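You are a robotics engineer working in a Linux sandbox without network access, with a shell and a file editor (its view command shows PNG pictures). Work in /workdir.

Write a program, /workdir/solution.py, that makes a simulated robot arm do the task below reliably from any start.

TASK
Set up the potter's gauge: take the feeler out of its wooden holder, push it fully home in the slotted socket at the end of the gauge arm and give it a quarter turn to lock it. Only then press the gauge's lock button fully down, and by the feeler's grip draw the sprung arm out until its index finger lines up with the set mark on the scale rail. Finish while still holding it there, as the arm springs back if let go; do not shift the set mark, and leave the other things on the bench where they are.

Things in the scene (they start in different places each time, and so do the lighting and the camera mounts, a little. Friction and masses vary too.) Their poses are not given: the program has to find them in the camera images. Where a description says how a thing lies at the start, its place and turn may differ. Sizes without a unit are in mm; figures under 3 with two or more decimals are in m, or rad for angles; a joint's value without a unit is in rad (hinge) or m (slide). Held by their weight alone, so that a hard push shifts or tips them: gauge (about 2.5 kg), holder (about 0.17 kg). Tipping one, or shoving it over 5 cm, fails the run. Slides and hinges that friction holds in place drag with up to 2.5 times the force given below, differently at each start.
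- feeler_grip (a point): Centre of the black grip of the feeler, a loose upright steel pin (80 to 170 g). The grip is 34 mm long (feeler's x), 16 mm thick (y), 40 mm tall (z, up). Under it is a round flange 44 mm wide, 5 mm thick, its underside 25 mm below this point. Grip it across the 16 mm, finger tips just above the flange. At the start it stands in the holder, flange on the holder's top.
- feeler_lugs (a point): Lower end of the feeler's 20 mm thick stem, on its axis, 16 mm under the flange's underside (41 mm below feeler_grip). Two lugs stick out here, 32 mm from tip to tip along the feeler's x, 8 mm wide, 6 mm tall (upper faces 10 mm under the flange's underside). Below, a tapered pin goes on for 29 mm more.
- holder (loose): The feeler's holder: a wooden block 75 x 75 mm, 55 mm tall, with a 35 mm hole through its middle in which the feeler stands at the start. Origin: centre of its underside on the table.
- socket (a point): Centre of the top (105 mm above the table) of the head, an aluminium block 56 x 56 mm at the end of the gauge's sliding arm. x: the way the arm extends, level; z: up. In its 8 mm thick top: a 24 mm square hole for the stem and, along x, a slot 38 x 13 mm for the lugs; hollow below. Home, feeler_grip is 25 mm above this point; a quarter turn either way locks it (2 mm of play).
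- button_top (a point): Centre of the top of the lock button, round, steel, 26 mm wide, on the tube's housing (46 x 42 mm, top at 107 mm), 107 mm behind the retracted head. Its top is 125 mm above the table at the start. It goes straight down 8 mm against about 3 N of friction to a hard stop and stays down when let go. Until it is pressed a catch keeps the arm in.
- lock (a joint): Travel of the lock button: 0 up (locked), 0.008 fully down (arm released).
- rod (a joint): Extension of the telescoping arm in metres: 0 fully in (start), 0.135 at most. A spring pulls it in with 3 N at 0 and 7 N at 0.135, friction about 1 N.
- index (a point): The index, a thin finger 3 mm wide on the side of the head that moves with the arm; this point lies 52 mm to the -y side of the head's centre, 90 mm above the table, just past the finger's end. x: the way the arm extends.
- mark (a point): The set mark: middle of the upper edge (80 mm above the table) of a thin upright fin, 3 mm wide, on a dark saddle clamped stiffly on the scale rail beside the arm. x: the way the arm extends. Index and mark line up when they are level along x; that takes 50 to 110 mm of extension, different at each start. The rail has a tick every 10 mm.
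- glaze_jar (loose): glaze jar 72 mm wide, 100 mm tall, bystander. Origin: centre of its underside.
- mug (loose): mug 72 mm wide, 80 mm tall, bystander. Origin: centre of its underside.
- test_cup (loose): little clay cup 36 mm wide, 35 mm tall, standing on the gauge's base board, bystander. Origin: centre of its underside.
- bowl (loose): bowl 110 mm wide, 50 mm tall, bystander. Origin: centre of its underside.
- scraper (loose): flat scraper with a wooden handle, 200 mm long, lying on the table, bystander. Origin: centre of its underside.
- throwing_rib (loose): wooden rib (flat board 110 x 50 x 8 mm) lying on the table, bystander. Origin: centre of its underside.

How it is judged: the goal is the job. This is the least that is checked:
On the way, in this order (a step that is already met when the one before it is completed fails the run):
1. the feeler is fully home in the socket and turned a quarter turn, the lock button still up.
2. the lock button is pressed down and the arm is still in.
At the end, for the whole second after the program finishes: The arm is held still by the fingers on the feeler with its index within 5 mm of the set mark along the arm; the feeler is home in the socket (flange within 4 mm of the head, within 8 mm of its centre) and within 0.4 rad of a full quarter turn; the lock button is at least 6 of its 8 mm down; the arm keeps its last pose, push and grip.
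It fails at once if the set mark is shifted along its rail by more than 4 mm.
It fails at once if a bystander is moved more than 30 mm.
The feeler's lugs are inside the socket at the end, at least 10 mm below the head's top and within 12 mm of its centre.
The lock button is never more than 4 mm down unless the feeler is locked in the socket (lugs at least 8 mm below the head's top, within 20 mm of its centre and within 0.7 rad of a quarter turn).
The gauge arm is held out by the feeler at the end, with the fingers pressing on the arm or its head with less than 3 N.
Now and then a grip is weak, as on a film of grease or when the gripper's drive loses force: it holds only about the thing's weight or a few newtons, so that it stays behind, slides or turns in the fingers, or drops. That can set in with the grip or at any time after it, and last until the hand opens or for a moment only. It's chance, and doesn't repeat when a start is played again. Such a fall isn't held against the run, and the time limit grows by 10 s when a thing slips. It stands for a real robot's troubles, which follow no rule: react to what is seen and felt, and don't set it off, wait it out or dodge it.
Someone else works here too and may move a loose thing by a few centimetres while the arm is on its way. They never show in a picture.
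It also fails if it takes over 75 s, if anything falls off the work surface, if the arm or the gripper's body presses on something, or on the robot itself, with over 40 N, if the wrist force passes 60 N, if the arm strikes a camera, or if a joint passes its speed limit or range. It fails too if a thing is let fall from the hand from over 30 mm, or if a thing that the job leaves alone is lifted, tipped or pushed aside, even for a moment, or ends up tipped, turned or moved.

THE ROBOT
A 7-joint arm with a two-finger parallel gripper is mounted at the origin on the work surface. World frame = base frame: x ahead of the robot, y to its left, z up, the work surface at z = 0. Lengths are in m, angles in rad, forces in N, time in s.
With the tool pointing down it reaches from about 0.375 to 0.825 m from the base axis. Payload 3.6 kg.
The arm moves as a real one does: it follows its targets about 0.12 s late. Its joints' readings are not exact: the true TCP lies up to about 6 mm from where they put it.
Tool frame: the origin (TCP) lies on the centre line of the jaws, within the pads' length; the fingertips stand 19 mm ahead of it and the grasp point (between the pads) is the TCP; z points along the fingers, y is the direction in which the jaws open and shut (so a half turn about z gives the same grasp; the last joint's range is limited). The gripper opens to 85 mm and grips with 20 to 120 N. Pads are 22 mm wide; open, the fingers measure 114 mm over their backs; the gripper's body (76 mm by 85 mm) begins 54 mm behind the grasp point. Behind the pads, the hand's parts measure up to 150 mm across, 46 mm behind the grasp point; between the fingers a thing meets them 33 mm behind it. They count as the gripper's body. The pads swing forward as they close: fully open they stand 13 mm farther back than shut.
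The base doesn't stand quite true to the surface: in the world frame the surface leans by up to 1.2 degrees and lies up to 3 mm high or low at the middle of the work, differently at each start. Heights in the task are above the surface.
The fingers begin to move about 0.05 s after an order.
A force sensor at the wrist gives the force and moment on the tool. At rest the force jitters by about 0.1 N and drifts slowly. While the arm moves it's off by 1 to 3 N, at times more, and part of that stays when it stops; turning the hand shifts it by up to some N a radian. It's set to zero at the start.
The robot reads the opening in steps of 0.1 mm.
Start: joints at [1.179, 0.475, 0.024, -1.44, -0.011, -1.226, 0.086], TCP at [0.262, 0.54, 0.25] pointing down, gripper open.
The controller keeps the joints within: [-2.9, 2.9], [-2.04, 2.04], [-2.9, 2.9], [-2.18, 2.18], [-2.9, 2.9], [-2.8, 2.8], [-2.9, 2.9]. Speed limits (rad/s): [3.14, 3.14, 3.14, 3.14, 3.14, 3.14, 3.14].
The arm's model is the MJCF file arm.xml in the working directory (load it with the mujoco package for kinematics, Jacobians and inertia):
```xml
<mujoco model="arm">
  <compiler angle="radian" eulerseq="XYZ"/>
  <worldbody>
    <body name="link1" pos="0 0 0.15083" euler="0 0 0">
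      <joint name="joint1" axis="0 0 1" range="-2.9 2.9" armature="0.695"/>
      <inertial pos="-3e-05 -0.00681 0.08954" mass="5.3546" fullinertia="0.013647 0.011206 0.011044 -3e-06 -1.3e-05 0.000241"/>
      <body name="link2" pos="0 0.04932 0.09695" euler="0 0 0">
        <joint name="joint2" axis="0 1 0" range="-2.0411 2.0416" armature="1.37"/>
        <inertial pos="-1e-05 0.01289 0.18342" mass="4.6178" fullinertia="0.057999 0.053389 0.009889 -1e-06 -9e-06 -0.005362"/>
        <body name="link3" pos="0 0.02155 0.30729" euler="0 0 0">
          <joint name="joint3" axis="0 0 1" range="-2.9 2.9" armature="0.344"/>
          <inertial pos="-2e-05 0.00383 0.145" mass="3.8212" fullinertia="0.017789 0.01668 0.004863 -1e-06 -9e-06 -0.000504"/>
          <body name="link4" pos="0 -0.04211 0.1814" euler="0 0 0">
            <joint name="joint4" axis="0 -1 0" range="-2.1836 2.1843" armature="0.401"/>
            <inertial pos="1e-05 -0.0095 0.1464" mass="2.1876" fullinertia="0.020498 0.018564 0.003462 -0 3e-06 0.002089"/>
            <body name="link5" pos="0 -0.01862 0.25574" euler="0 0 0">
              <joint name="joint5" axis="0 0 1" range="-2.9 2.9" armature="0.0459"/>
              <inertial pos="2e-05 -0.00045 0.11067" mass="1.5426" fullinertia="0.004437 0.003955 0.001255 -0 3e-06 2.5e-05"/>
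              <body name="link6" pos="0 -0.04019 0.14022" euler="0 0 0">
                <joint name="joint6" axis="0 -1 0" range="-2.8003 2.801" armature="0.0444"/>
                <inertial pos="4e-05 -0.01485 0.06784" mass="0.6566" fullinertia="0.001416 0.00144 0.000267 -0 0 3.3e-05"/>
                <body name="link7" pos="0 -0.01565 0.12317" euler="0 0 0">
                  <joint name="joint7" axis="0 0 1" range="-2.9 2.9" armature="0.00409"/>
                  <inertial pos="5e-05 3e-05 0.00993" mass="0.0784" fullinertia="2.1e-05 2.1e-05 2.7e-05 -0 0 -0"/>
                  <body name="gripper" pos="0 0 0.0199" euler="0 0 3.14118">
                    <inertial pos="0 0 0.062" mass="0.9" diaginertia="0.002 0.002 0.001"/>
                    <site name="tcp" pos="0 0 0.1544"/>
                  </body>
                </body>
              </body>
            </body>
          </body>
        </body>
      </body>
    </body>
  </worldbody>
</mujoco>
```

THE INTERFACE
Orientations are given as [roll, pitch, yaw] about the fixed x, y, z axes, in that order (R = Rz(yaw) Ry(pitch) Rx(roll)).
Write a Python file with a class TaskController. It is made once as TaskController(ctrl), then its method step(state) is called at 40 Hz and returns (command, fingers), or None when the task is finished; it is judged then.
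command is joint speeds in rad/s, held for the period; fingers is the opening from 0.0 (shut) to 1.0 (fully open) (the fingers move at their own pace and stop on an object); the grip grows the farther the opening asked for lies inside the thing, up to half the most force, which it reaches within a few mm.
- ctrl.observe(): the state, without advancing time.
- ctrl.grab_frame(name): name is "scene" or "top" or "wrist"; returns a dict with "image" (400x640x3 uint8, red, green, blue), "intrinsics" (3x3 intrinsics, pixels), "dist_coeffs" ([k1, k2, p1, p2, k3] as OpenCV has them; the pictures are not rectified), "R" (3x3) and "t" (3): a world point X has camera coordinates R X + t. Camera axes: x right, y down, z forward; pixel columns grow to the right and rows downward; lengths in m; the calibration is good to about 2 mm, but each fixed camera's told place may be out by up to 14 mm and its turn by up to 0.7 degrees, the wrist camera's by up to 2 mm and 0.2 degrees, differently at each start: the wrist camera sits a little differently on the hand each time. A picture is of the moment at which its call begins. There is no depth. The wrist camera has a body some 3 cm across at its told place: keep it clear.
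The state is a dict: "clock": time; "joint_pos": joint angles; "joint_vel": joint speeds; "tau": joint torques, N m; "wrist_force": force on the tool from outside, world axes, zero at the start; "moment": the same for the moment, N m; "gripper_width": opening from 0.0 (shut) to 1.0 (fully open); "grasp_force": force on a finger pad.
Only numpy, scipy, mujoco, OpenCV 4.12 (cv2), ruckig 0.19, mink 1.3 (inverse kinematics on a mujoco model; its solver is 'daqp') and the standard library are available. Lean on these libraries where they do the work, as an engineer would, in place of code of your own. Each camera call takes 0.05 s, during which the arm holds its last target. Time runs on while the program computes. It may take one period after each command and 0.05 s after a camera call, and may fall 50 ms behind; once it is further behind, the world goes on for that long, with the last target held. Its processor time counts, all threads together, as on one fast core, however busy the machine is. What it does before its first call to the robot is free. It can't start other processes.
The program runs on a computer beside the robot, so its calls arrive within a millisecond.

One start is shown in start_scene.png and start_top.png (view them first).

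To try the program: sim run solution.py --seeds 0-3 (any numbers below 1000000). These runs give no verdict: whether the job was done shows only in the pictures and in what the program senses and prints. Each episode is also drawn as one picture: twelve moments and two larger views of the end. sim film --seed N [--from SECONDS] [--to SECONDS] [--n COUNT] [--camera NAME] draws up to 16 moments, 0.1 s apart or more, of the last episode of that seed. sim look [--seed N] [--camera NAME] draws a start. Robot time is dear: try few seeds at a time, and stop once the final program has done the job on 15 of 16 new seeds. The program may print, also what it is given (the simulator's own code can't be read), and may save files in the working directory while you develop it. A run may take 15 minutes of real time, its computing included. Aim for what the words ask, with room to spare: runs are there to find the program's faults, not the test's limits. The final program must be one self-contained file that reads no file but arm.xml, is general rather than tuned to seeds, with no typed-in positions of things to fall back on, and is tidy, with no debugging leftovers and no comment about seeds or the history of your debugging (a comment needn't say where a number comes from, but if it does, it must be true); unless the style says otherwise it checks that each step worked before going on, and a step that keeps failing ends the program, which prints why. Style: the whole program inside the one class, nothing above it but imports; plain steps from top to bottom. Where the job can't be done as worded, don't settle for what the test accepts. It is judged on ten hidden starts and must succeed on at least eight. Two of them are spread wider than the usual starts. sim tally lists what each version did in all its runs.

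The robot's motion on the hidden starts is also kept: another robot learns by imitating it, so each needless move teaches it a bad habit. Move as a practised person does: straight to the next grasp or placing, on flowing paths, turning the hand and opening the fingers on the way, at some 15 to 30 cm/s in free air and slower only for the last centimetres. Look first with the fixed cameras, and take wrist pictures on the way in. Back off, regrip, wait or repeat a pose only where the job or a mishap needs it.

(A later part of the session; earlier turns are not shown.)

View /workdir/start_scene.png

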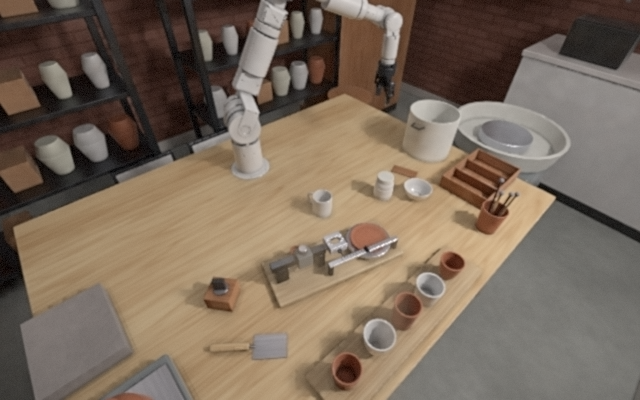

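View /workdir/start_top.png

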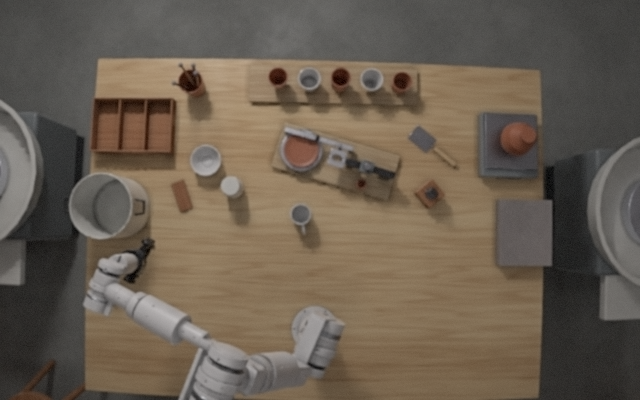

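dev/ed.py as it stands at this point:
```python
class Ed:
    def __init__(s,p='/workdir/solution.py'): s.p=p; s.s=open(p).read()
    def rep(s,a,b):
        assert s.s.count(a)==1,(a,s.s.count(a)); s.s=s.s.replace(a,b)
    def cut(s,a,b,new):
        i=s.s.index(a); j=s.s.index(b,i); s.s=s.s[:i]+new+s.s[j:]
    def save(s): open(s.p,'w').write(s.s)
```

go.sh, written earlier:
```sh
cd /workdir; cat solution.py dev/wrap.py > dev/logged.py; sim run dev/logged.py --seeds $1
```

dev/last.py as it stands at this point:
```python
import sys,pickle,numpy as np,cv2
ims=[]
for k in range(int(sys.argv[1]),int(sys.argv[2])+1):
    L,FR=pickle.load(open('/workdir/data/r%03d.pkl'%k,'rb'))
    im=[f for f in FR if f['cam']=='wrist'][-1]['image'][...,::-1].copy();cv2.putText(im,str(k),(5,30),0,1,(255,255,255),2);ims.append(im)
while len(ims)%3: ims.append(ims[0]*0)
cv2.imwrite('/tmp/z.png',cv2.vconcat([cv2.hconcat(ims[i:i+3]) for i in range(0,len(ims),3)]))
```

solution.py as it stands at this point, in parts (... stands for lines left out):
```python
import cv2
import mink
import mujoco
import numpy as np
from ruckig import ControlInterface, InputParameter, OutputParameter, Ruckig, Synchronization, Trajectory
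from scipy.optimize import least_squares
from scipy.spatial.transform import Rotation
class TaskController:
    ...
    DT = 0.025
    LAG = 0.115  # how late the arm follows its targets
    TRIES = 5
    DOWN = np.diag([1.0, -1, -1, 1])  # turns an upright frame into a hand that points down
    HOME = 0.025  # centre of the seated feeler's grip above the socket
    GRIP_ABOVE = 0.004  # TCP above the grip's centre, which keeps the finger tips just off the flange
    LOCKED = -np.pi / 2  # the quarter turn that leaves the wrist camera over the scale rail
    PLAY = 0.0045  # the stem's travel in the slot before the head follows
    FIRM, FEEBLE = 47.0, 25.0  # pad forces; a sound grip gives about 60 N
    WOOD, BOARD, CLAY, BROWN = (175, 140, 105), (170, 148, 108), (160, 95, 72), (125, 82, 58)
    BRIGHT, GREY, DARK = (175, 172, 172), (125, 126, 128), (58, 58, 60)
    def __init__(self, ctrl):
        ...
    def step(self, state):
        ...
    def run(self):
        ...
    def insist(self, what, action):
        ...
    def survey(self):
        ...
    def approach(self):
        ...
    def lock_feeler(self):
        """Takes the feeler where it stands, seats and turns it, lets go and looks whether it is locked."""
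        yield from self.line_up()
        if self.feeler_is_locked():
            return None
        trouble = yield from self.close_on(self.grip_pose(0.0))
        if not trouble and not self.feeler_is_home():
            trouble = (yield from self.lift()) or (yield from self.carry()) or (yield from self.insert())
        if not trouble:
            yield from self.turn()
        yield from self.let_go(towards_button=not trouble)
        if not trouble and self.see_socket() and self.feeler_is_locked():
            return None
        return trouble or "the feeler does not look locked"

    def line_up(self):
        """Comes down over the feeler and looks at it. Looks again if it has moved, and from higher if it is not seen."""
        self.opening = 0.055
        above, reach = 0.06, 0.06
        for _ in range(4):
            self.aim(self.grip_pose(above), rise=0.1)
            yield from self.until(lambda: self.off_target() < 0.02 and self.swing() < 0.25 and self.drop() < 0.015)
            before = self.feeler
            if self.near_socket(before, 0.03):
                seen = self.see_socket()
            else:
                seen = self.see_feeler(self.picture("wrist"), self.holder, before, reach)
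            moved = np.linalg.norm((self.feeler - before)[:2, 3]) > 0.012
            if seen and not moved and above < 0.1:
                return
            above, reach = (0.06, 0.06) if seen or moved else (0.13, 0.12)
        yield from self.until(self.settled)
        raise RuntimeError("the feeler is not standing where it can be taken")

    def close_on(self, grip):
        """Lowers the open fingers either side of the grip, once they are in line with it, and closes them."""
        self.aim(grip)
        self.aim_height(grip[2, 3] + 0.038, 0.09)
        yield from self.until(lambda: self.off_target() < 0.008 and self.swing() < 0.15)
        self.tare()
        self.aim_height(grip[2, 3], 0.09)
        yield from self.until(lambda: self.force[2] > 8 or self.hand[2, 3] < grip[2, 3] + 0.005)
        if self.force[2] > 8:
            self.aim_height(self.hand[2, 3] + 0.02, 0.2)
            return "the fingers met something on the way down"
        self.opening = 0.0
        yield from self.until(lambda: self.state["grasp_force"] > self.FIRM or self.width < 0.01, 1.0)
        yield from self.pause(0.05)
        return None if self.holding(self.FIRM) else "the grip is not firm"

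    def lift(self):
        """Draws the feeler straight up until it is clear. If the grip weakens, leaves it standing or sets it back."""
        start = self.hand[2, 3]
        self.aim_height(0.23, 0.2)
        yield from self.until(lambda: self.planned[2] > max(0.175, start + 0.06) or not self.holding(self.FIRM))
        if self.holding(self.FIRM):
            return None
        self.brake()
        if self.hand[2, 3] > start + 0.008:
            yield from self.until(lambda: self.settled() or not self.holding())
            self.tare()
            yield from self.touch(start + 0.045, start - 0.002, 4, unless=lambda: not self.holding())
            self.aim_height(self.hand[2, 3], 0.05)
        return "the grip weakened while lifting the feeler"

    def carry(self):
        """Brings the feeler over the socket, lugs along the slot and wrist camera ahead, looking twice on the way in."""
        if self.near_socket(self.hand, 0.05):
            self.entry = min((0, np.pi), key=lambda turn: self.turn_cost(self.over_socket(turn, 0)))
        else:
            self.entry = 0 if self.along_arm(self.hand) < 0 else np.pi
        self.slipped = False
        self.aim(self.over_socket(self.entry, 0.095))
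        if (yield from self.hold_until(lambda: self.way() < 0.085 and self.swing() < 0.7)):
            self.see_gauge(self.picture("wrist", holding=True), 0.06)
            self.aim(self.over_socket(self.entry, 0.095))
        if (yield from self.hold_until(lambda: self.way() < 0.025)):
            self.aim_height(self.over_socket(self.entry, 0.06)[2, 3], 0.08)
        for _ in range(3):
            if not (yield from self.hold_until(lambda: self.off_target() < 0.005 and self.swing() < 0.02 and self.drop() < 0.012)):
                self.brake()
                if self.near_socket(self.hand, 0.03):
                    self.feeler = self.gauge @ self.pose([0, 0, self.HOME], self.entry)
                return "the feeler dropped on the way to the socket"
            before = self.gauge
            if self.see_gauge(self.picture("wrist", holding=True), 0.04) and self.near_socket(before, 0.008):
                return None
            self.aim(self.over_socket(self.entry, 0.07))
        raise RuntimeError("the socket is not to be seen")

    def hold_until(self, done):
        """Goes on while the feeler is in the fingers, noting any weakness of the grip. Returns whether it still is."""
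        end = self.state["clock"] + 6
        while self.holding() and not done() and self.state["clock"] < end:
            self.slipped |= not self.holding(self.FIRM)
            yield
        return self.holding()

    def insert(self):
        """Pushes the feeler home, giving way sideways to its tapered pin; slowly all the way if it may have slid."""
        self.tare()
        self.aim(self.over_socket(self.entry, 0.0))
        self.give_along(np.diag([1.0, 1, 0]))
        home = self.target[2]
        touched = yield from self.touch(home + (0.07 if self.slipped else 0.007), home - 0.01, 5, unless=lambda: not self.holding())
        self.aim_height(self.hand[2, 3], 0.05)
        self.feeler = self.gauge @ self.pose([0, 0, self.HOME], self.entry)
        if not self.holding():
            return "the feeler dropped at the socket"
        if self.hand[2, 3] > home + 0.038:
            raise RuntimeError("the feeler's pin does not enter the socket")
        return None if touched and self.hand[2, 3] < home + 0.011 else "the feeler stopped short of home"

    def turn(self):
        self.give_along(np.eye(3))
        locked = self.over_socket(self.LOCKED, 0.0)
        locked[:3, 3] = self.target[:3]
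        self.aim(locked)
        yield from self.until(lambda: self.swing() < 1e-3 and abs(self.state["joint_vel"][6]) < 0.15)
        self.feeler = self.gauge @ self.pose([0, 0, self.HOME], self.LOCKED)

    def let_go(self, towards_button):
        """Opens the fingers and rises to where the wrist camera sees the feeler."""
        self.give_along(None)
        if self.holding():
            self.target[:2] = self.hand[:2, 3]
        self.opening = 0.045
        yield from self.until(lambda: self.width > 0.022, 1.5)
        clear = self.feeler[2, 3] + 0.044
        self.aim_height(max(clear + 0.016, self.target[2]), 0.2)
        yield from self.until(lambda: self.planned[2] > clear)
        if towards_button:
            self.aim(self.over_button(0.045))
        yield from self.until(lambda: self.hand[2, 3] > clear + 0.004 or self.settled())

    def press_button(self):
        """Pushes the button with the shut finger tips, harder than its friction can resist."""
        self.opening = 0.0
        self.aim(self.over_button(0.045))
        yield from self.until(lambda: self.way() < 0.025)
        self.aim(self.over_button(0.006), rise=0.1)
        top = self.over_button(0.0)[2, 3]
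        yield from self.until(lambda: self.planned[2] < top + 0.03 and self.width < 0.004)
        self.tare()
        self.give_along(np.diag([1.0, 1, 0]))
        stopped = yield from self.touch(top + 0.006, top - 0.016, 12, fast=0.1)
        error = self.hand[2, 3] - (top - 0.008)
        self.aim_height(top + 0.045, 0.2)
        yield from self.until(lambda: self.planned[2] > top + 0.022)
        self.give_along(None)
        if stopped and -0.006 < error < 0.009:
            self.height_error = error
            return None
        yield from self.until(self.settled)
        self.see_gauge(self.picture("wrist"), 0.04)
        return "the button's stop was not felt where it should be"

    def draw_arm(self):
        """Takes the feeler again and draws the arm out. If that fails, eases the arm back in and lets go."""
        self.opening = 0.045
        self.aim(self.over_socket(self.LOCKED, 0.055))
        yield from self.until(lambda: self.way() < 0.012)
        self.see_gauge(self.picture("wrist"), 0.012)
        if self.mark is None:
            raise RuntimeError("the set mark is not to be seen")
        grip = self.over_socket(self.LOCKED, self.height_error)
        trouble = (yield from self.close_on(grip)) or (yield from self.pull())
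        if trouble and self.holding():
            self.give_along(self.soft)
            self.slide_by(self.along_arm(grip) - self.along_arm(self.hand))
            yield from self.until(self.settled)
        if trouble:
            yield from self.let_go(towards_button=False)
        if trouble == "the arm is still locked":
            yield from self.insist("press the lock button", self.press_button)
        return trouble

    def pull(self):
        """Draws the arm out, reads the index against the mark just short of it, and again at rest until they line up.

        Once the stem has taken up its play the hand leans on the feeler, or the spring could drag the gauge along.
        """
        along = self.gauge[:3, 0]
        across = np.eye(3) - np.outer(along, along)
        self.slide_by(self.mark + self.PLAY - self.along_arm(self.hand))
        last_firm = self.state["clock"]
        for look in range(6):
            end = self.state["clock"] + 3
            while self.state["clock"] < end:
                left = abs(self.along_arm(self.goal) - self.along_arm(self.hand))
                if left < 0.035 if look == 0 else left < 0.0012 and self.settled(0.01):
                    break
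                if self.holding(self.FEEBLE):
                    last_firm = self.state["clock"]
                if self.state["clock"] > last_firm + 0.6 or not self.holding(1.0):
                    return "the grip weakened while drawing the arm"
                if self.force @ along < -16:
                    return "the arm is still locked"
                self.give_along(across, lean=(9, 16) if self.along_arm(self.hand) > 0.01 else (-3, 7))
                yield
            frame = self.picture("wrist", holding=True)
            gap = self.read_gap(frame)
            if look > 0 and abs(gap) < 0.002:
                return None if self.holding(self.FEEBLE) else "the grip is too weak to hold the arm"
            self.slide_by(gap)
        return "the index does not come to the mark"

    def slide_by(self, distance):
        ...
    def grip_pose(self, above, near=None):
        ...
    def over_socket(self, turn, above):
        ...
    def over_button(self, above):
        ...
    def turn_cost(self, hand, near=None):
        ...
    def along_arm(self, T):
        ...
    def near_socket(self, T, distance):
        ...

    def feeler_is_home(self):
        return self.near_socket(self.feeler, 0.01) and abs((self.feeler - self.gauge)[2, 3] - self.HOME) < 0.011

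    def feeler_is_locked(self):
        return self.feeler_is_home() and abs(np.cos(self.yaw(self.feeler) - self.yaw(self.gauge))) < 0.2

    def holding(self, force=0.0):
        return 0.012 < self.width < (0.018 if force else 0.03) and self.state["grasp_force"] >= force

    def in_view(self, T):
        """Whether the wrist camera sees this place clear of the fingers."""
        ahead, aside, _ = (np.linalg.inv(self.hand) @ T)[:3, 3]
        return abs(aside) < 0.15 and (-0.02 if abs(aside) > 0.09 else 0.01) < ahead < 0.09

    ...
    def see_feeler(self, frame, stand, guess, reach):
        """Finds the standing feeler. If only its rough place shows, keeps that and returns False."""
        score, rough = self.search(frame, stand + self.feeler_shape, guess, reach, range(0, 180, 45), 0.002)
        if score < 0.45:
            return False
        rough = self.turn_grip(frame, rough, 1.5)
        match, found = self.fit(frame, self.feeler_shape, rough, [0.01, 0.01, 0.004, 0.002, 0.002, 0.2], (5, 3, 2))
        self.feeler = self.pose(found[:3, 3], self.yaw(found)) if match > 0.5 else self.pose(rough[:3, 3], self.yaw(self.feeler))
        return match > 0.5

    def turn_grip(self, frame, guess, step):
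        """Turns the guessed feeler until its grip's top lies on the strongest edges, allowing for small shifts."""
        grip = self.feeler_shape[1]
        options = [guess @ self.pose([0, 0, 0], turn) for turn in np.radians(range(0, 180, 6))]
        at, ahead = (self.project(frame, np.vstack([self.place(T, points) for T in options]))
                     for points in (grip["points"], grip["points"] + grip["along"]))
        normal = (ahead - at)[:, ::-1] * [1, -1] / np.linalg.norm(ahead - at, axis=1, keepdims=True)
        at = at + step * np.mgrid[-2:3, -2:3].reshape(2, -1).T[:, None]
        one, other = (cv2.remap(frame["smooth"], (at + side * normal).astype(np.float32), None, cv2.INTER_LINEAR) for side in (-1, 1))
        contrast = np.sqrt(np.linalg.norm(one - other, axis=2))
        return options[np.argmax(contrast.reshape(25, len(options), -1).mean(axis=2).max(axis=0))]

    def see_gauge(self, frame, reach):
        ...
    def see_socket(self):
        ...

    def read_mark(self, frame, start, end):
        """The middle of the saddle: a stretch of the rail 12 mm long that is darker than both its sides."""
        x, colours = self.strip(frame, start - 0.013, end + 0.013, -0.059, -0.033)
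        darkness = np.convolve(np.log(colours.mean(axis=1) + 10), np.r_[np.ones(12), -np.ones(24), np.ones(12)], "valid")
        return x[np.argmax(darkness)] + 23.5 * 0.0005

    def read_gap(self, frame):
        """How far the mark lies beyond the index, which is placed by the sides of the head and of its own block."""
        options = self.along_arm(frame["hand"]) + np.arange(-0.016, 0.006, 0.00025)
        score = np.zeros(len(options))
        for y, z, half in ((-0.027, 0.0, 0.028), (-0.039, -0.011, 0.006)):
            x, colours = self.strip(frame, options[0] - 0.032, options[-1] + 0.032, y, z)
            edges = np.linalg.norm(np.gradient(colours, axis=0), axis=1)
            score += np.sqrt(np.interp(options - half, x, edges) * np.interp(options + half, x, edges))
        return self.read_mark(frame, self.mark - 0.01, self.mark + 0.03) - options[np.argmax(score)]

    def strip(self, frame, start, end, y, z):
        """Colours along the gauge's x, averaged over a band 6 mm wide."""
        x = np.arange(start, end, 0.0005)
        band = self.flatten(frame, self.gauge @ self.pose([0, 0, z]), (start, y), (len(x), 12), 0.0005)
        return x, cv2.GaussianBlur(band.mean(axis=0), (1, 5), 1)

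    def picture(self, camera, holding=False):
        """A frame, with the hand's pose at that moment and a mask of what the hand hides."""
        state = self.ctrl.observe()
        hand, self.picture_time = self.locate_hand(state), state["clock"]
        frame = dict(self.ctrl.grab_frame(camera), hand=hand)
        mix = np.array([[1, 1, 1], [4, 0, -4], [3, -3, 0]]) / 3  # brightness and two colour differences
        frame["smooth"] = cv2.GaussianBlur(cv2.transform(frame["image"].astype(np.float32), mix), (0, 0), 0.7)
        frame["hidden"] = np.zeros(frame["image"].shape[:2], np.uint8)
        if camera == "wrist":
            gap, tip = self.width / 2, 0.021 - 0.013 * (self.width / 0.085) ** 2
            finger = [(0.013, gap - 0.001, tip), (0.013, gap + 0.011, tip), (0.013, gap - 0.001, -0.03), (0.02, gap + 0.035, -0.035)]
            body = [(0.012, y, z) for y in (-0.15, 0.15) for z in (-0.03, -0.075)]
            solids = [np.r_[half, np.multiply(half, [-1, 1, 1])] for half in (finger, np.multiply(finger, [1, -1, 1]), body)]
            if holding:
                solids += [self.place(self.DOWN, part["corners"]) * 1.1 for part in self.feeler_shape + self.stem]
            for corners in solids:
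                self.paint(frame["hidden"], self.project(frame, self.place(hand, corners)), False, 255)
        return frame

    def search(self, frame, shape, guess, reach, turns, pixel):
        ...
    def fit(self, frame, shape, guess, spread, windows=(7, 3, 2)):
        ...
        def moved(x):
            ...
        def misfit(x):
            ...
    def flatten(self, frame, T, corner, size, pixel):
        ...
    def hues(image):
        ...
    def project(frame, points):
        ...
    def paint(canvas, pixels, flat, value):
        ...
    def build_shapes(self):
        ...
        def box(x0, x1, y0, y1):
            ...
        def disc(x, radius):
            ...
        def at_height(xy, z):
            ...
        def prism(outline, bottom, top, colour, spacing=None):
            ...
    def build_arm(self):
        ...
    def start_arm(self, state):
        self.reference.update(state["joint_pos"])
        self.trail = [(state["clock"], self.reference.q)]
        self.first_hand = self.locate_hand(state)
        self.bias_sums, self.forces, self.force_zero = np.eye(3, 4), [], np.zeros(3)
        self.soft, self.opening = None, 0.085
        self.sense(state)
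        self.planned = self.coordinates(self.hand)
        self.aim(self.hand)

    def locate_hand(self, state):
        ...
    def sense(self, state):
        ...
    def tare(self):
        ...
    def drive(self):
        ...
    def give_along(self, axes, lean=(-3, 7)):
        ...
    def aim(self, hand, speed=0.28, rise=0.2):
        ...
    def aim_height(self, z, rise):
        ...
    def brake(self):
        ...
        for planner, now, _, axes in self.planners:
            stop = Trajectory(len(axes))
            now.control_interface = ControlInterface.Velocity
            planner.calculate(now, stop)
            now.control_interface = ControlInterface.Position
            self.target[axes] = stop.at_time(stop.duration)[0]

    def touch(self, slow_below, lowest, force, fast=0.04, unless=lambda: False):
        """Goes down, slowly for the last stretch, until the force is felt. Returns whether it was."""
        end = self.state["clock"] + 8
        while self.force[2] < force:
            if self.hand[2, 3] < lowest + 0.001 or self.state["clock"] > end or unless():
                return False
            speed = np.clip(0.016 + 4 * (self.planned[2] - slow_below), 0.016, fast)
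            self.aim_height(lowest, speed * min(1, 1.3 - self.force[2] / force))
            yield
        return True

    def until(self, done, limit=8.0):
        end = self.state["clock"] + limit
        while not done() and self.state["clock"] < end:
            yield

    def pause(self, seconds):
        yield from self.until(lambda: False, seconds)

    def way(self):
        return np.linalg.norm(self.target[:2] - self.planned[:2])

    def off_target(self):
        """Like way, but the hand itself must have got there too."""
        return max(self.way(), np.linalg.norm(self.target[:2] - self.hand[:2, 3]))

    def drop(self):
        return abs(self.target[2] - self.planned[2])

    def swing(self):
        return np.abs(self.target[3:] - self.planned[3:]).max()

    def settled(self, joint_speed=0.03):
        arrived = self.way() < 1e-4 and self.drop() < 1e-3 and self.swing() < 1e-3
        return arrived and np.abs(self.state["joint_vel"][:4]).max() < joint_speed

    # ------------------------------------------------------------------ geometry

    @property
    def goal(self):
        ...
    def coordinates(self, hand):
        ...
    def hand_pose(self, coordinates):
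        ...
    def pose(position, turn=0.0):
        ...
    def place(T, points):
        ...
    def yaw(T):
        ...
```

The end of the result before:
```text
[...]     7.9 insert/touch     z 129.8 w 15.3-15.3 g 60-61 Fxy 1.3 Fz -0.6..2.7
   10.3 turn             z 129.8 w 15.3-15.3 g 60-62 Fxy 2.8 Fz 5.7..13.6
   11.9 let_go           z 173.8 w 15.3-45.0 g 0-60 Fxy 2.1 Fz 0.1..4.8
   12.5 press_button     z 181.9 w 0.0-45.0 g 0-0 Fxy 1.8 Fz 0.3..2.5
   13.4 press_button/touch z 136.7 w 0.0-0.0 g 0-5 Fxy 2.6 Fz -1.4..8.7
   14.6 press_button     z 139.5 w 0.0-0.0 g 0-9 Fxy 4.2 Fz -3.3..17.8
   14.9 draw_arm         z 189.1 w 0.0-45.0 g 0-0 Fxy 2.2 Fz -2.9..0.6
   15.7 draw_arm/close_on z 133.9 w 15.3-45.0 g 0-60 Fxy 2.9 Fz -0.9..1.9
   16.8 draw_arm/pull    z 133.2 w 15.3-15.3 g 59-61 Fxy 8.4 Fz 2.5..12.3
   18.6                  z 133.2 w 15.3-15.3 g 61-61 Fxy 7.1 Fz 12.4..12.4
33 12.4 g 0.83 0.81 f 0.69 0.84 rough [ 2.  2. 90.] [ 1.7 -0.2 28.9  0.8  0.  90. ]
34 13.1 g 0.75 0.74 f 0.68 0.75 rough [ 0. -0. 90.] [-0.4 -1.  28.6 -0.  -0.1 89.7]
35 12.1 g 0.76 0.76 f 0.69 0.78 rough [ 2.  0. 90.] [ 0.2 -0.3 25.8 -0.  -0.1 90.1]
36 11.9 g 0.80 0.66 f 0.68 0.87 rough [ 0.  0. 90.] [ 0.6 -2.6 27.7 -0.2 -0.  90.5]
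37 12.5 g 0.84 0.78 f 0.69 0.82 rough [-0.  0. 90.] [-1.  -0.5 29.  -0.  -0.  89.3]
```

```bash
cd /workdir; python - <<'E'
import sys;sys.path.insert(0,'/workdir/dev')
from ed import Ed
e=Ed()
e.cut('''        darkness = np.convolve''','    def read_gap(','''        light = np.log(colours.mean(axis=1) + 10)
        darkness = np.convolve(light, np.r_[np.ones(12), -np.ones(24), np.ones(12)], "valid")
        options = x[np.argmax(darkness) + 24] + np.arange(-0.005, 0.005, 0.00025)
        falls, rises = (np.maximum(side * np.interp(options + side * 0.006, x, np.gradient(light)), 0) for side in (-1, 1))
        return options[np.argmax(falls * rises)]

''')
e.rep('''a stretch of the rail 12 mm long that is darker than both its sides."""''','''a dark stretch of the rail 12 mm long, placed exactly by its two edges."""''')
e.save()
E
cat > dev/path.py <<'E'
import sys,pickle,numpy as np,cv2
rows=[]
for k in sys.argv[1:]:
    L,FR=pickle.load(open('/workdir/data/r%03d.pkl'%int(k),'rb'))
    t=np.array([l['clock'] for l in L]);p=np.array([l['hand'][:3,3] for l in L]);yaw=np.unwrap([np.arctan2(l['hand'][1,0],l['hand'][0,0]) for l in L]);w=np.array([l['gripper_width'] for l in L])
    v=np.linalg.norm(np.gradient(p,t,axis=0),axis=1)
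    im=np.full((480,1900,3),255,'u1')
    pl=lambda x,y,c:cv2.polylines(im,[np.c_[x,y].astype('i4')],False,c,1,cv2.LINE_AA)
    for s in range(21): cv2.line(im,(s*55,0),(s*55,480),(235,235,235));cv2.putText(im,str(s),(s*55,475),0,.4,(0,0,0))
    pl(t*55,460-v*1200,(0,0,255));pl(t*55,460-p[:,2]*1700,(255,0,0));pl(t*55,240-yaw*100,(0,150,0));pl(t*55,460-w*60,(0,0,0))
    for f in FR: cv2.circle(im,(int(f['clock']*55),10),3,(0,0,0),-1)
    pl(1520-p[:,1]*680,280-(p[:,0]-.25)*680,(0,0,0));pl(1520-p[:,1]*680,520-p[:,2]*850,(255,0,0))
    rows.append(im)
cv2.imwrite('/tmp/z.png',cv2.vconcat(rows))
E
python dev/path.py 34 36 37
```

View /tmp/z.png

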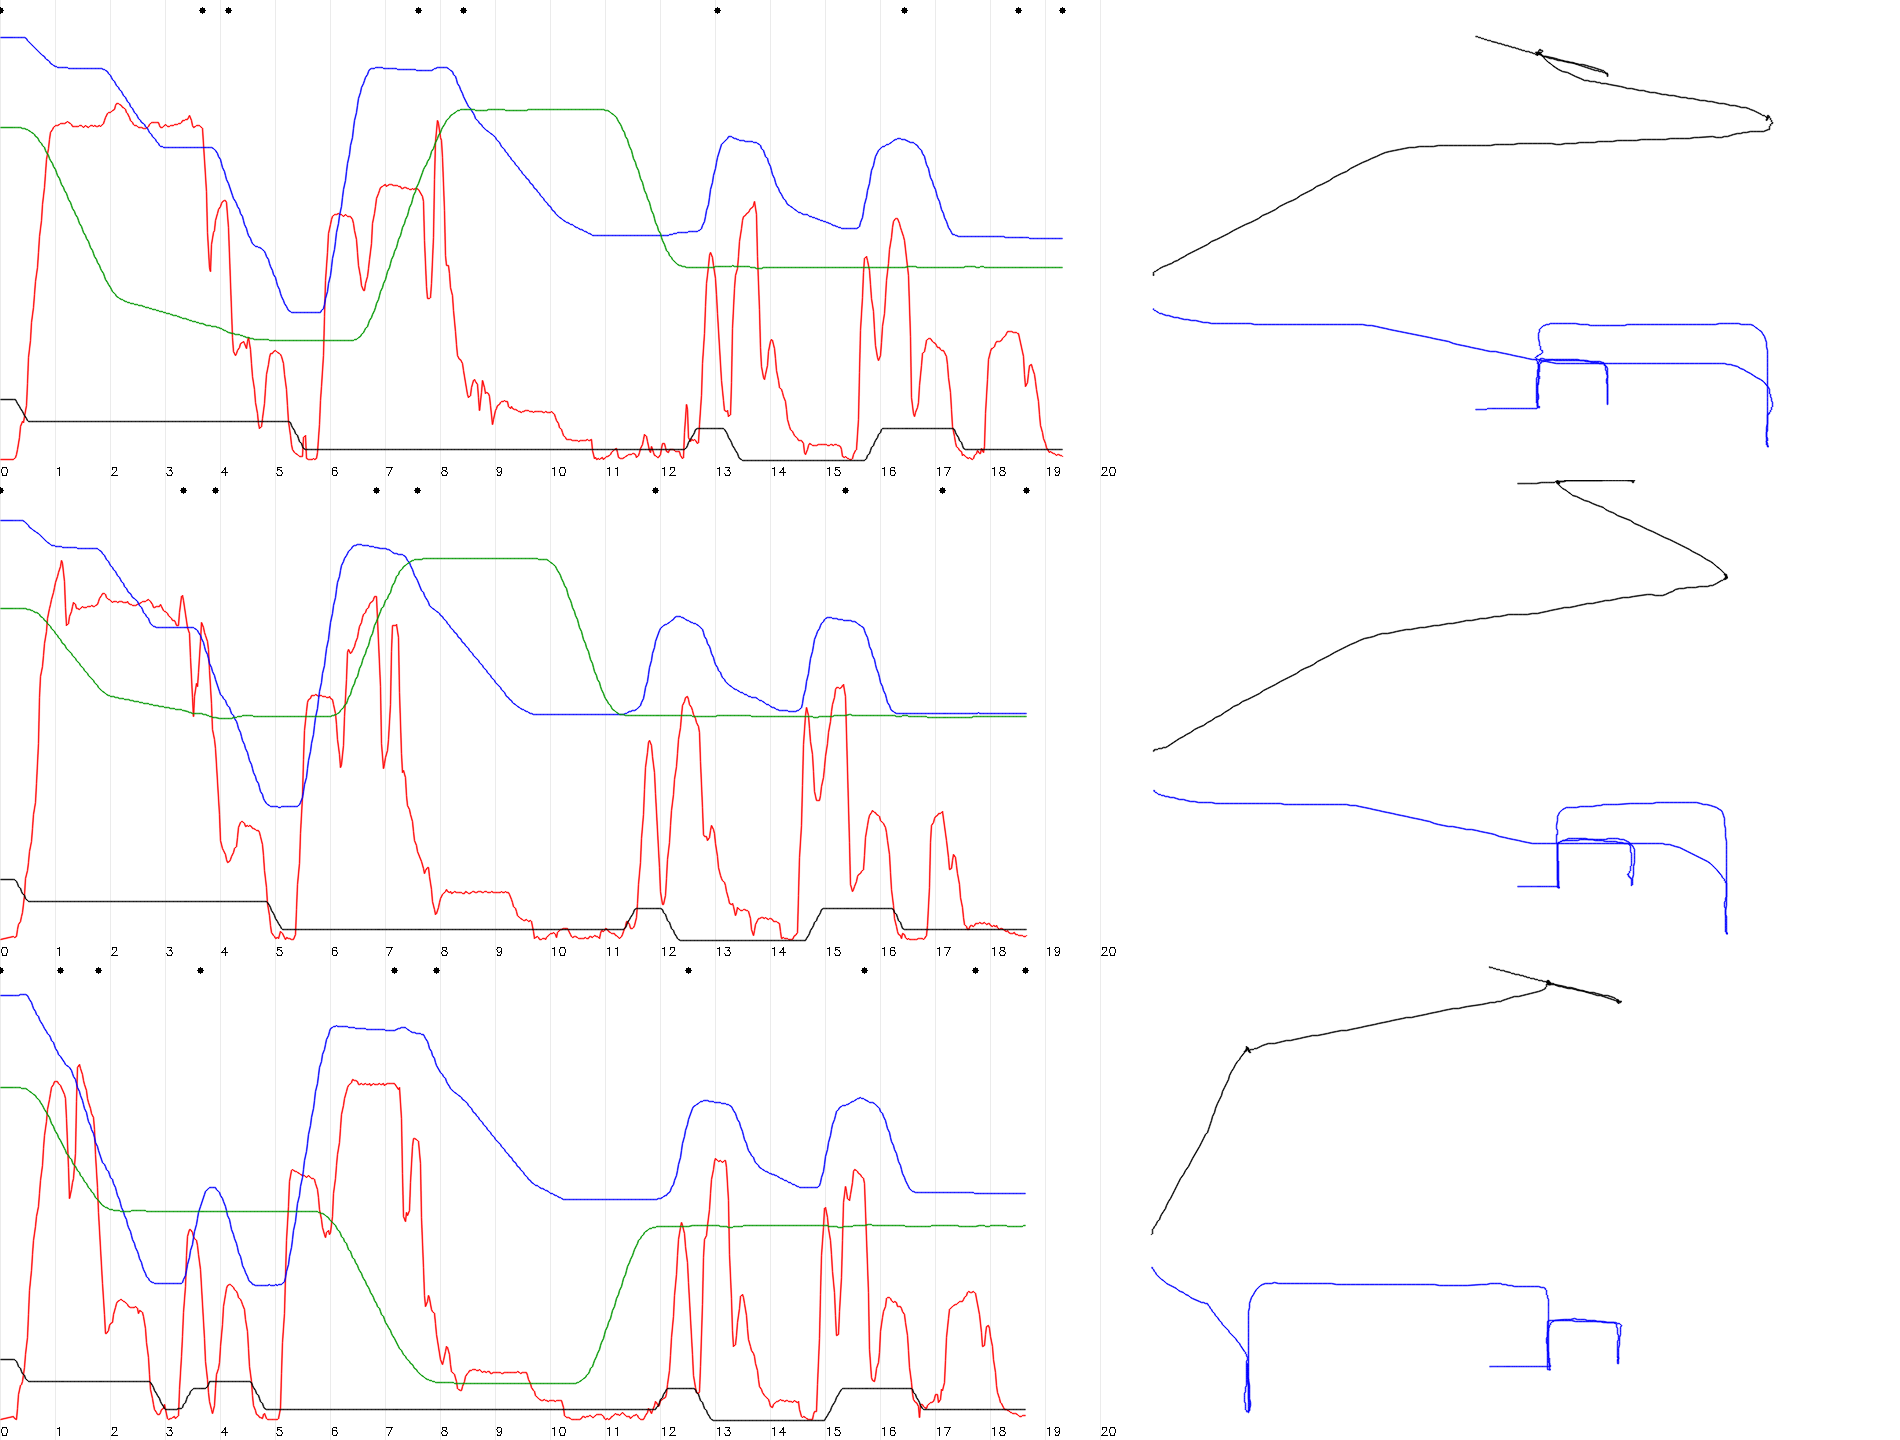

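```bash
cd /workdir; python - <<'E'
import sys;sys.path.insert(0,'/workdir/dev')
from ed import Ed
e=Ed()
e.cut("    def carry(","    def hold_until(",'''    def carry(self):
        """Brings the feeler over the socket, lugs along the slot and wrist camera ahead, looking twice on the way in."""
        leading = None if self.near_socket(self.hand, 0.05) else 0 if self.along_arm(self.hand) < 0 else np.pi
        self.entry = min((0, np.pi), key=lambda turn: self.turn_cost(self.over_socket(turn, 0)) - 4 * (turn == leading))
        self.slipped = False
        self.aim(self.over_socket(self.entry, 0.095))
        if (yield from self.hold_until(lambda: self.way() < 0.085 and self.swing() < 0.7)):
            self.see_gauge(self.picture("wrist", holding=True), 0.06)
            self.aim(self.over_socket(self.entry, 0.095))
        if (yield from self.hold_until(lambda: self.way() < 0.025)):
            self.aim_height(self.over_socket(self.entry, 0.06)[2, 3], 0.08)
        for reach in (0.04, 0.1, 0.04):
            if not (yield from self.hold_until(lambda: self.over_target(0.005, 0.02) and self.height_left() < 0.012)):
                return (yield from self.after_drop())
            before = self.gauge
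            if self.see_gauge(self.picture("wrist", holding=True), reach) and self.near_socket(before, 0.008):
                return None
            self.aim(self.over_socket(self.entry, 0.07))
        raise RuntimeError("the socket is not to be seen")

    def after_drop(self):
        """A feeler that falls over the socket or the holder may be standing in it; anywhere else it lies on its side."""
        self.brake()
        if self.near_socket(self.hand, 0.03):
            self.feeler = self.gauge @ self.pose([0, 0, self.HOME], self.entry)
        elif np.linalg.norm((self.hand - self.feeler)[:2, 3]) > 0.05:
            yield from self.until(self.settled)
            raise RuntimeError("the feeler fell onto the bench, and a lying feeler cannot be taken by its grip from above")
        return "the feeler slid out of the fingers"

''')
e.cut("    def insert(","    def let_go(",'''    def insert(self):
        """Pushes the feeler home, giving way sideways to its tapered pin; slowly all the way if it may have slid."""
        for _ in range(3):
            self.tare()
            self.aim(self.over_socket(self.entry, 0.0))
            self.give_along(np.diag([1.0, 1, 0]))
            home = self.target[2]
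            touched = yield from self.touch(home + (0.07 if self.slipped else 0.007), home - 0.01, 6, holding=True)
            if self.hand[2, 3] > home + 0.009:  # it may only be the pin rubbing on the hole's edge
                touched = yield from self.touch(home + 0.07, home - 0.01, 12, holding=True)
            self.aim_height(self.hand[2, 3], 0.05)
            if not self.holding():
                return (yield from self.after_drop())
            if self.hand[2, 3] < home + 0.028:
                self.feeler = self.gauge @ self.pose([0, 0, self.HOME], self.entry)
                return None if touched and self.hand[2, 3] < home + 0.011 else "the feeler stopped short of home"
            self.aim_height(home + 0.08, 0.1)
            yield from self.until(self.settled)
            self.give_along(None)
            self.see_gauge(self.picture("wrist", holding=True), 0.06)
            self.aim(self.over_socket(self.entry, 0.08))
            yield from self.until(self.settled)
        raise RuntimeError("the feeler's pin does not enter the socket")

    def turn(self):
        """Gives the feeler its quarter turn, keeping the flange down on the head."""
        self.give_along(np.eye(3), lean=(2, 10))
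        locked = self.over_socket(self.LOCKED, 0.0)
        locked[:3, 3] = self.target[:3]
        self.aim(locked)
        free = self.state["moment"][2]
        while self.swing() > 1e-3 or abs(self.state["joint_vel"][6]) > 0.15:
            if abs(self.state["moment"][2] - free) > 0.6:
                self.brake()
                return "the feeler binds in the socket"
            yield
        self.feeler = self.gauge @ self.pose([0, 0, self.HOME], self.LOCKED)
        return None

''')
e.rep("            yield from self.turn()","            trouble = yield from self.turn()")
e.rep("4, unless=lambda: not self.holding())","4, holding=True)")
e.rep("unless=lambda: False):","holding=False):")
e.rep('''until the force is felt. Returns whether it was."""''','''until the force is felt. Returns whether it was.

        With holding, it gives up as soon as the feeler leaves the fingers.
        """''')
e.rep("or unless():","or (holding and not self.holding()):")
e.rep("self.off_target() < 0.02 and self.swing() < 0.25 and self.drop()","self.over_target(0.02, 0.25) and self.drop()")
e.rep("self.off_target() < 0.008 and self.swing() < 0.15","self.over_target(0.008, 0.15)")
e.cut("    def way(self)","    def settled(",'''    def way(self):
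        """The level distance that the plan still has to cover."""
        return np.linalg.norm(self.target[:2] - self.planned[:2])

    def height_left(self):
        return abs(self.target[2] - self.planned[2])

    def swing(self):
        """The angle that the plan still has to turn."""
        return np.abs(self.target[3:] - self.planned[3:]).max()

    def over_target(self, distance, angle):
        """Whether the hand itself, and not just the plan, is in line with the target."""
        return max(self.way(), np.linalg.norm(self.target[:2] - self.hand[:2, 3])) < distance and self.swing() < angle

''')
e.s=e.s.replace("self.drop()","self.height_left()")
e.rep("self.planned[2] > clear)","self.planned[2] > clear - 0.012)")
e.rep("self.hand[2, 3] > clear + 0.004 or","self.hand[2, 3] > clear - 0.002 or")
e.rep("self.planned[2] > top + 0.022)","self.planned[2] > top + 0.01)")
e.rep('''self.see_gauge(self.picture("wrist"), 0.012)''','''self.see_gauge(self.picture("wrist"), 0.04)''')
e.rep("            self.give_along(self.soft)\n","            self.give_along(self.soft)  # no more leaning\n")
e.rep("        self.soft, self.opening = None, 0.085\n","        self.opening = 0.085\n        self.give_along(None)\n")
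e.rep('''                if left < 0.035 if look == 0 else left < 0.0012 and self.settled(0.01):
''','''                if (left < 0.035 and look == 0) or (left < 0.0012 and self.settled(0.01)):
''')
e.rep('''    def holding(self, force=0.0):
''','''    def holding(self, force=0.0):
        """Whether the feeler is between the fingers; given a force, whether they pinch it squarely at least that hard."""
''')
e.rep('''            finger = [(0.013, gap - 0.001, tip), (0.013, gap + 0.011, tip), (0.013, gap - 0.001, -0.03), (0.02, gap + 0.035, -0.035)]
''','''            finger = [(0.013, gap - 0.001, tip), (0.013, gap + 0.011, tip),
                      (0.013, gap - 0.001, -0.03), (0.02, gap + 0.035, -0.035)]
''')
e.rep('''        one, other = (cv2.remap(frame["smooth"], (at + side * normal).astype(np.float32), None, cv2.INTER_LINEAR) for side in (-1, 1))
''','''        one, other = (cv2.remap(frame["smooth"], (at + side * normal).astype(np.float32), None, cv2.INTER_LINEAR)
                      for side in (-1, 1))
''')
e.rep('''        self.feeler = self.pose(found[:3, 3], self.yaw(found)) if match > 0.5 else self.pose(rough[:3, 3], self.yaw(self.feeler))
''','''        if match > 0.5:
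            self.feeler = self.pose(found[:3, 3], self.yaw(found))
        else:
            self.feeler = self.pose(rough[:3, 3], self.yaw(self.feeler))
''')
e.save()
E
sed -n 20,290p solution.py; sh dev/go.sh 100-107 | grep -v -e printed -e drawn
```

```text
    HOME = 0.025  # centre of the seated feeler's grip above the socket
    GRIP_ABOVE = 0.004  # TCP above the grip's centre, which keeps the finger tips just off the flange
    LOCKED = -np.pi / 2  # the quarter turn that leaves the wrist camera over the scale rail
    PLAY = 0.0045  # the stem's travel in the slot before the head follows
    FIRM, FEEBLE = 47.0, 25.0  # pad forces; a sound grip gives about 60 N
    WOOD, BOARD, CLAY, BROWN = (175, 140, 105), (170, 148, 108), (160, 95, 72), (125, 82, 58)
    BRIGHT, GREY, DARK = (175, 172, 172), (125, 126, 128), (58, 58, 60)

    def __init__(self, ctrl):
        cv2.setNumThreads(1)
        self.ctrl = ctrl
        self.build_shapes()
        self.build_arm()
        self.start_arm(ctrl.observe())
        self.job = self.run()

    def step(self, state):
        self.sense(state)
        try:
            next(self.job)
        except StopIteration:
            return None
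        except RuntimeError as why:
            print("Stopped:", why)
            return None
        return self.drive(), self.opening / 0.085

    # ------------------------------------------------------------------ the job

    def run(self):
        self.survey()
        yield from self.approach()
        yield from self.insist("lock the feeler in the socket", self.lock_feeler)
        yield from self.insist("press the lock button", self.press_button)
        yield from self.insist("draw the arm out to the mark", self.draw_arm)

    def insist(self, what, action):
        """Repeats a step until it works. A step returns None when it has, or else what went wrong."""
        for _ in range(self.TRIES):
            trouble = yield from action()
            if trouble is None:
                return
            print(f"{self.state['clock']:.1f} s: {trouble}")
        yield from self.until(self.settled)
        raise RuntimeError(f"could not {what}: {trouble}")

    def survey(self):
        """Finds the gauge and the feeler roughly with the top camera."""
        frame = self.picture("top")
        _, rough = self.search(frame, self.gauge_shape, self.pose([0.58, 0, 0.105]), (0.25, 0.4), range(0, 360, 8), 0.007)
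        gauge_score, self.gauge = self.search(frame, self.gauge_shape, rough, 0.015, np.arange(-6, 7, 1.5), 0.003)
        shape = self.holder + self.feeler_shape
        _, rough = self.search(frame, shape, self.pose([0.5, 0, 0.08]), (0.3, 0.6), range(0, 180, 45), 0.004)
        feeler_score, rough = self.search(frame, shape, rough, 0.012, range(0, 180, 45), 0.002)
        self.feeler = self.turn_grip(frame, rough, 0.3)
        if min(gauge_score, feeler_score) < 0.45:
            raise RuntimeError("the top camera does not show both the gauge and the feeler in its holder")
        self.mark, self.height_error = None, 0.0

    def approach(self):
        """Flies towards the feeler, curving round the robot's base, and takes a first wrist picture on the way."""
        here, there = self.hand[:2, 3], self.feeler[:2, 3]
        hover = self.grip_pose(0.10, near=(self.yaw(self.hand) + np.arctan2(there[1], there[0])) / 2)
        middle = (here + there) / 2
        self.opening = 0.055
        if np.linalg.norm(middle) < 0.47:
            via = hover.copy()
            via[:3, 3] = [*(middle * 0.5 / np.linalg.norm(middle)), 0.23]
            self.aim(via, rise=0.03)
            yield from self.until(lambda: self.way() < 0.15)
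        self.aim(hover, rise=0.05)
        yield from self.until(lambda: self.way() < 0.04 or self.in_view(self.feeler))
        if self.in_view(self.feeler):
            self.see_feeler(self.picture("wrist"), self.holder, self.feeler, 0.07)

    def lock_feeler(self):
        """Takes the feeler where it stands, seats and turns it, lets go and looks whether it is locked."""
        yield from self.line_up()
        if self.feeler_is_locked():
            return None
        trouble = yield from self.close_on(self.grip_pose(0.0))
        if not trouble and not self.feeler_is_home():
            trouble = (yield from self.lift()) or (yield from self.carry()) or (yield from self.insert())
        if not trouble:
            trouble = yield from self.turn()
        yield from self.let_go(towards_button=not trouble)
        if not trouble and self.see_socket() and self.feeler_is_locked():
            return None
        return trouble or "the feeler does not look locked"

    def line_up(self):
        """Comes down over the feeler and looks at it. Looks again if it has moved, and from higher if it is not seen."""
        self.opening = 0.055
        above, reach = 0.06, 0.06
        for _ in range(4):
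            self.aim(self.grip_pose(above), rise=0.1)
            yield from self.until(lambda: self.over_target(0.02, 0.25) and self.height_left() < 0.015)
            before = self.feeler
            if self.near_socket(before, 0.03):
                seen = self.see_socket()
            else:
                seen = self.see_feeler(self.picture("wrist"), self.holder, before, reach)
            moved = np.linalg.norm((self.feeler - before)[:2, 3]) > 0.012
            if seen and not moved and above < 0.1:
                return
            above, reach = (0.06, 0.06) if seen or moved else (0.13, 0.12)
        yield from self.until(self.settled)
        raise RuntimeError("the feeler is not standing where it can be taken")

    def close_on(self, grip):
        """Lowers the open fingers either side of the grip, once they are in line with it, and closes them."""
        self.aim(grip)
        self.aim_height(grip[2, 3] + 0.038, 0.09)
        yield from self.until(lambda: self.over_target(0.008, 0.15))
        self.tare()
        self.aim_height(grip[2, 3], 0.09)
        yield from self.until(lambda: self.force[2] > 8 or self.hand[2, 3] < grip[2, 3] + 0.005)
        if self.force[2] > 8:
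            self.aim_height(self.hand[2, 3] + 0.02, 0.2)
            return "the fingers met something on the way down"
        self.opening = 0.0
        yield from self.until(lambda: self.state["grasp_force"] > self.FIRM or self.width < 0.01, 1.0)
        yield from self.pause(0.05)
        return None if self.holding(self.FIRM) else "the grip is not firm"

    def lift(self):
        """Draws the feeler straight up until it is clear. If the grip weakens, leaves it standing or sets it back."""
        start = self.hand[2, 3]
        self.aim_height(0.23, 0.2)
        yield from self.until(lambda: self.planned[2] > max(0.175, start + 0.06) or not self.holding(self.FIRM))
        if self.holding(self.FIRM):
            return None
        self.brake()
        if self.hand[2, 3] > start + 0.008:
            yield from self.until(lambda: self.settled() or not self.holding())
            self.tare()
            yield from self.touch(start + 0.045, start - 0.002, 4, holding=True)
            self.aim_height(self.hand[2, 3], 0.05)
        return "the grip weakened while lifting the feeler"

    def carry(self):
        """Brings the feeler over the socket, lugs along the slot and wrist camera ahead, looking twice on the way in."""
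        leading = None if self.near_socket(self.hand, 0.05) else 0 if self.along_arm(self.hand) < 0 else np.pi
        self.entry = min((0, np.pi), key=lambda turn: self.turn_cost(self.over_socket(turn, 0)) - 4 * (turn == leading))
        self.slipped = False
        self.aim(self.over_socket(self.entry, 0.095))
        if (yield from self.hold_until(lambda: self.way() < 0.085 and self.swing() < 0.7)):
            self.see_gauge(self.picture("wrist", holding=True), 0.06)
            self.aim(self.over_socket(self.entry, 0.095))
        if (yield from self.hold_until(lambda: self.way() < 0.025)):
            self.aim_height(self.over_socket(self.entry, 0.06)[2, 3], 0.08)
        for reach in (0.04, 0.1, 0.04):
            if not (yield from self.hold_until(lambda: self.over_target(0.005, 0.02) and self.height_left() < 0.012)):
                return (yield from self.after_drop())
            before = self.gauge
            if self.see_gauge(self.picture("wrist", holding=True), reach) and self.near_socket(before, 0.008):
                return None
            self.aim(self.over_socket(self.entry, 0.07))
        raise RuntimeError("the socket is not to be seen")

    def after_drop(self):
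        """A feeler that falls over the socket or the holder may be standing in it; anywhere else it lies on its side."""
        self.brake()
        if self.near_socket(self.hand, 0.03):
            self.feeler = self.gauge @ self.pose([0, 0, self.HOME], self.entry)
        elif np.linalg.norm((self.hand - self.feeler)[:2, 3]) > 0.05:
            yield from self.until(self.settled)
            raise RuntimeError("the feeler fell onto the bench, and a lying feeler cannot be taken by its grip from above")
        return "the feeler slid out of the fingers"

    def hold_until(self, done):
        """Goes on while the feeler is in the fingers, noting any weakness of the grip. Returns whether it still is."""
        end = self.state["clock"] + 6
        while self.holding() and not done() and self.state["clock"] < end:
            self.slipped |= not self.holding(self.FIRM)
            yield
        return self.holding()

    def insert(self):
        """Pushes the feeler home, giving way sideways to its tapered pin; slowly all the way if it may have slid."""
        for _ in range(3):
            self.tare()
            self.aim(self.over_socket(self.entry, 0.0))
            self.give_along(np.diag([1.0, 1, 0]))
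            home = self.target[2]
            touched = yield from self.touch(home + (0.07 if self.slipped else 0.007), home - 0.01, 6, holding=True)
            if self.hand[2, 3] > home + 0.009:  # it may only be the pin rubbing on the hole's edge
                touched = yield from self.touch(home + 0.07, home - 0.01, 12, holding=True)
            self.aim_height(self.hand[2, 3], 0.05)
            if not self.holding():
                return (yield from self.after_drop())
            if self.hand[2, 3] < home + 0.028:
                self.feeler = self.gauge @ self.pose([0, 0, self.HOME], self.entry)
                return None if touched and self.hand[2, 3] < home + 0.011 else "the feeler stopped short of home"
            self.aim_height(home + 0.08, 0.1)
            yield from self.until(self.settled)
            self.give_along(None)
            self.see_gauge(self.picture("wrist", holding=True), 0.06)
            self.aim(self.over_socket(self.entry, 0.08))
            yield from self.until(self.settled)
        raise RuntimeError("the feeler's pin does not enter the socket")

    def turn(self):
        """Gives the feeler its quarter turn, keeping the flange down on the head."""
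        self.give_along(np.eye(3), lean=(2, 10))
        locked = self.over_socket(self.LOCKED, 0.0)
        locked[:3, 3] = self.target[:3]
        self.aim(locked)
        free = self.state["moment"][2]
        while self.swing() > 1e-3 or abs(self.state["joint_vel"][6]) > 0.15:
            if abs(self.state["moment"][2] - free) > 0.6:
                self.brake()
                return "the feeler binds in the socket"
            yield
        self.feeler = self.gauge @ self.pose([0, 0, self.HOME], self.LOCKED)
        return None

    def let_go(self, towards_button):
        """Opens the fingers and rises to where the wrist camera sees the feeler."""
        self.give_along(None)
        if self.holding():
            self.target[:2] = self.hand[:2, 3]
        self.opening = 0.045
        yield from self.until(lambda: self.width > 0.022, 1.5)
        clear = self.feeler[2, 3] + 0.044
        self.aim_height(max(clear + 0.016, self.target[2]), 0.2)
        yield from self.until(lambda: self.planned[2] > clear - 0.012)
        if towards_button:
            self.aim(self.over_button(0.045))
        yield from self.until(lambda: self.hand[2, 3] > clear - 0.002 or self.settled())

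    def press_button(self):
        """Pushes the button with the shut finger tips, harder than its friction can resist."""
        self.opening = 0.0
        self.aim(self.over_button(0.045))
        yield from self.until(lambda: self.way() < 0.025)
        self.aim(self.over_button(0.006), rise=0.1)
        top = self.over_button(0.0)[2, 3]
        yield from self.until(lambda: self.planned[2] < top + 0.03 and self.width < 0.004)
        self.tare()
        self.give_along(np.diag([1.0, 1, 0]))
        stopped = yield from self.touch(top + 0.006, top - 0.016, 12, fast=0.1)
        error = self.hand[2, 3] - (top - 0.008)
        self.aim_height(top + 0.045, 0.2)
        yield from self.until(lambda: self.planned[2] > top + 0.01)
        self.give_along(None)
        if stopped and -0.006 < error < 0.009:
            self.height_error = error
            return None
        yield from self.until(self.settled)
        self.see_gauge(self.picture("wrist"), 0.04)
        return "the button's stop was not felt where it should be"

    def draw_arm(self):
        """Takes the feeler again and draws the arm out. If that fails, eases the arm back in and lets go."""
        self.opening = 0.045
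        self.aim(self.over_socket(self.LOCKED, 0.055))
        yield from self.until(lambda: self.way() < 0.012)
        self.see_gauge(self.picture("wrist"), 0.04)
        if self.mark is None:
            raise RuntimeError("the set mark is not to be seen")
        grip = self.over_socket(self.LOCKED, self.height_error)
        trouble = (yield from self.close_on(grip)) or (yield from self.pull())
        if trouble and self.holding():
            self.give_along(self.soft)  # no more leaning
            self.slide_by(self.along_arm(grip) - self.along_arm(self.hand))
            yield from self.until(self.settled)
        if trouble:
            yield from self.let_go(towards_button=False)
        if trouble == "the arm is still locked":
            yield from self.insist("press the lock button", self.press_button)
seed 100: ran (23.63 s, 0.26 s of it while the program computed)
  peaks (forces smoothed over 0.04 s; joint_speed as a share of its limit): {'wrist_N': 24.16, 'joint_speed': 0.58}
    10.6 s: the feeler stopped short of home
    r041 approach@0.0 line_up@3.7 close_on@4.2 lift@5.5 carry@6.1 insert@8.7 let_go@10.1 line_up@10.6 close_on@12.2 turn@13.6 let_go@15.2 press_button@15.8 draw_arm@18.4 mark 107.5 hand,slid,gap [[77.8, 1.0, 37.0], [113.6, -0.5, -0.1]] herr 0.5
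seed 101: ran (18.21 s, 0.18 s of it while the program computed)
  peaks (forces smoothed over 0.04 s; joint_speed as a share of its limit): {'wrist_N': 20.2, 'joint_speed': 0.57}
    r039 approach@0.0 line_up@1.5 close_on@2.1 lift@3.4 carry@4.1 insert@6.2 turn@8.4 let_go@10.0 press_button@10.6 draw_arm@13.1 mark 68.0 hand,slid,gap [[39.2, -0.5, 34.8], [72.8, -1.0, 0.7]] herr 1.9
seed 102: ran (17.86 s, 0.23 s of it while the program computed)
  peaks (forces smoothed over 0.04 s; joint_speed as a share of its limit): {'wrist_N': 21.45, 'joint_speed': 0.57}
    r038 approach@0.0 line_up@1.6 close_on@2.1 lift@3.4 carry@4.1 insert@6.0 turn@8.2 let_go@9.8 press_button@10.4 draw_arm@12.9 mark 94.3 hand,slid,gap [[64.9, -3.5, 31.8], [95.6, -4.0, 0.7]] herr 4.1
seed 103: ran (19.25 s, 0.17 s of it while the program computed)
  peaks (forces smoothed over 0.04 s; joint_speed as a share of its limit): {'wrist_N': 19.89, 'joint_speed': 0.57}
    r040 approach@0.0 line_up@0.9 close_on@1.7 lift@3.0 carry@3.6 insert@6.5 turn@8.8 let_go@10.3 press_button@10.9 draw_arm@13.5 mark 101.8 hand,slid,gap [[71.9, -0.5, 35.4], [106.1, -0.5, 2.2], [107.1, -1.0, 0.7]] herr 2.4
seed 104: ran (17.86 s, 0.21 s of it while the program computed)
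  peaks (forces smoothed over 0.04 s; joint_speed as a share of its limit): {'wrist_N': 20.7, 'joint_speed': 0.57}
    r042 approach@0.0 line_up@1.2 close_on@1.7 lift@3.0 carry@3.7 insert@5.8 turn@7.6 let_go@9.2 press_button@9.8 draw_arm@12.5 mark 72.8 hand,slid,gap [[45.0, -0.2, 31.5], [75.3, -0.5, 1.9]] herr 1.8
seed 105: ran (21.12 s, 0.17 s of it while the program computed)
  peaks (forces smoothed over 0.04 s; joint_speed as a share of its limit): {'wrist_N': 20.03, 'joint_speed': 0.56}
    r043 approach@0.0 line_up@4.0 close_on@4.9 lift@6.2 carry@6.8 insert@9.5 turn@11.3 let_go@12.9 press_button@13.5 draw_arm@16.2 mark 74.0 hand,slid,gap [[43.5, -1.0, 38.0], [80.3, -1.5, 0.7]] herr 1.5
seed 106: ran (17.77 s, 0.17 s of it while the program computed)
  peaks (forces smoothed over 0.04 s; joint_speed as a share of its limit): {'wrist_N': 20.06, 'joint_speed': 0.57}
    r044 approach@0.0 line_up@1.1 close_on@1.7 lift@3.0 carry@3.6 insert@5.9 turn@8.2 let_go@9.7 press_button@10.3 draw_arm@12.8 mark 108.3 hand,slid,gap [[80.0, -0.5, 35.3], [114.2, -0.5, 0.6]] herr 1.8
seed 107: ran (18.0 s, 0.17 s of it while the program computed)
  peaks (forces smoothed over 0.04 s; joint_speed as a share of its limit): {'wrist_N': 17.97, 'joint_speed': 0.54}
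    r045 approach@0.0 line_up@1.4 close_on@1.9 lift@3.2 carry@3.9 insert@6.2 turn@8.4 let_go@10.0 press_button@10.6 draw_arm@13.1 mark 80.0 hand,slid,gap [[50.8, -0.5, 34.7], [84.3, -1.0, 0.7]] herr 3.6
8 run
```

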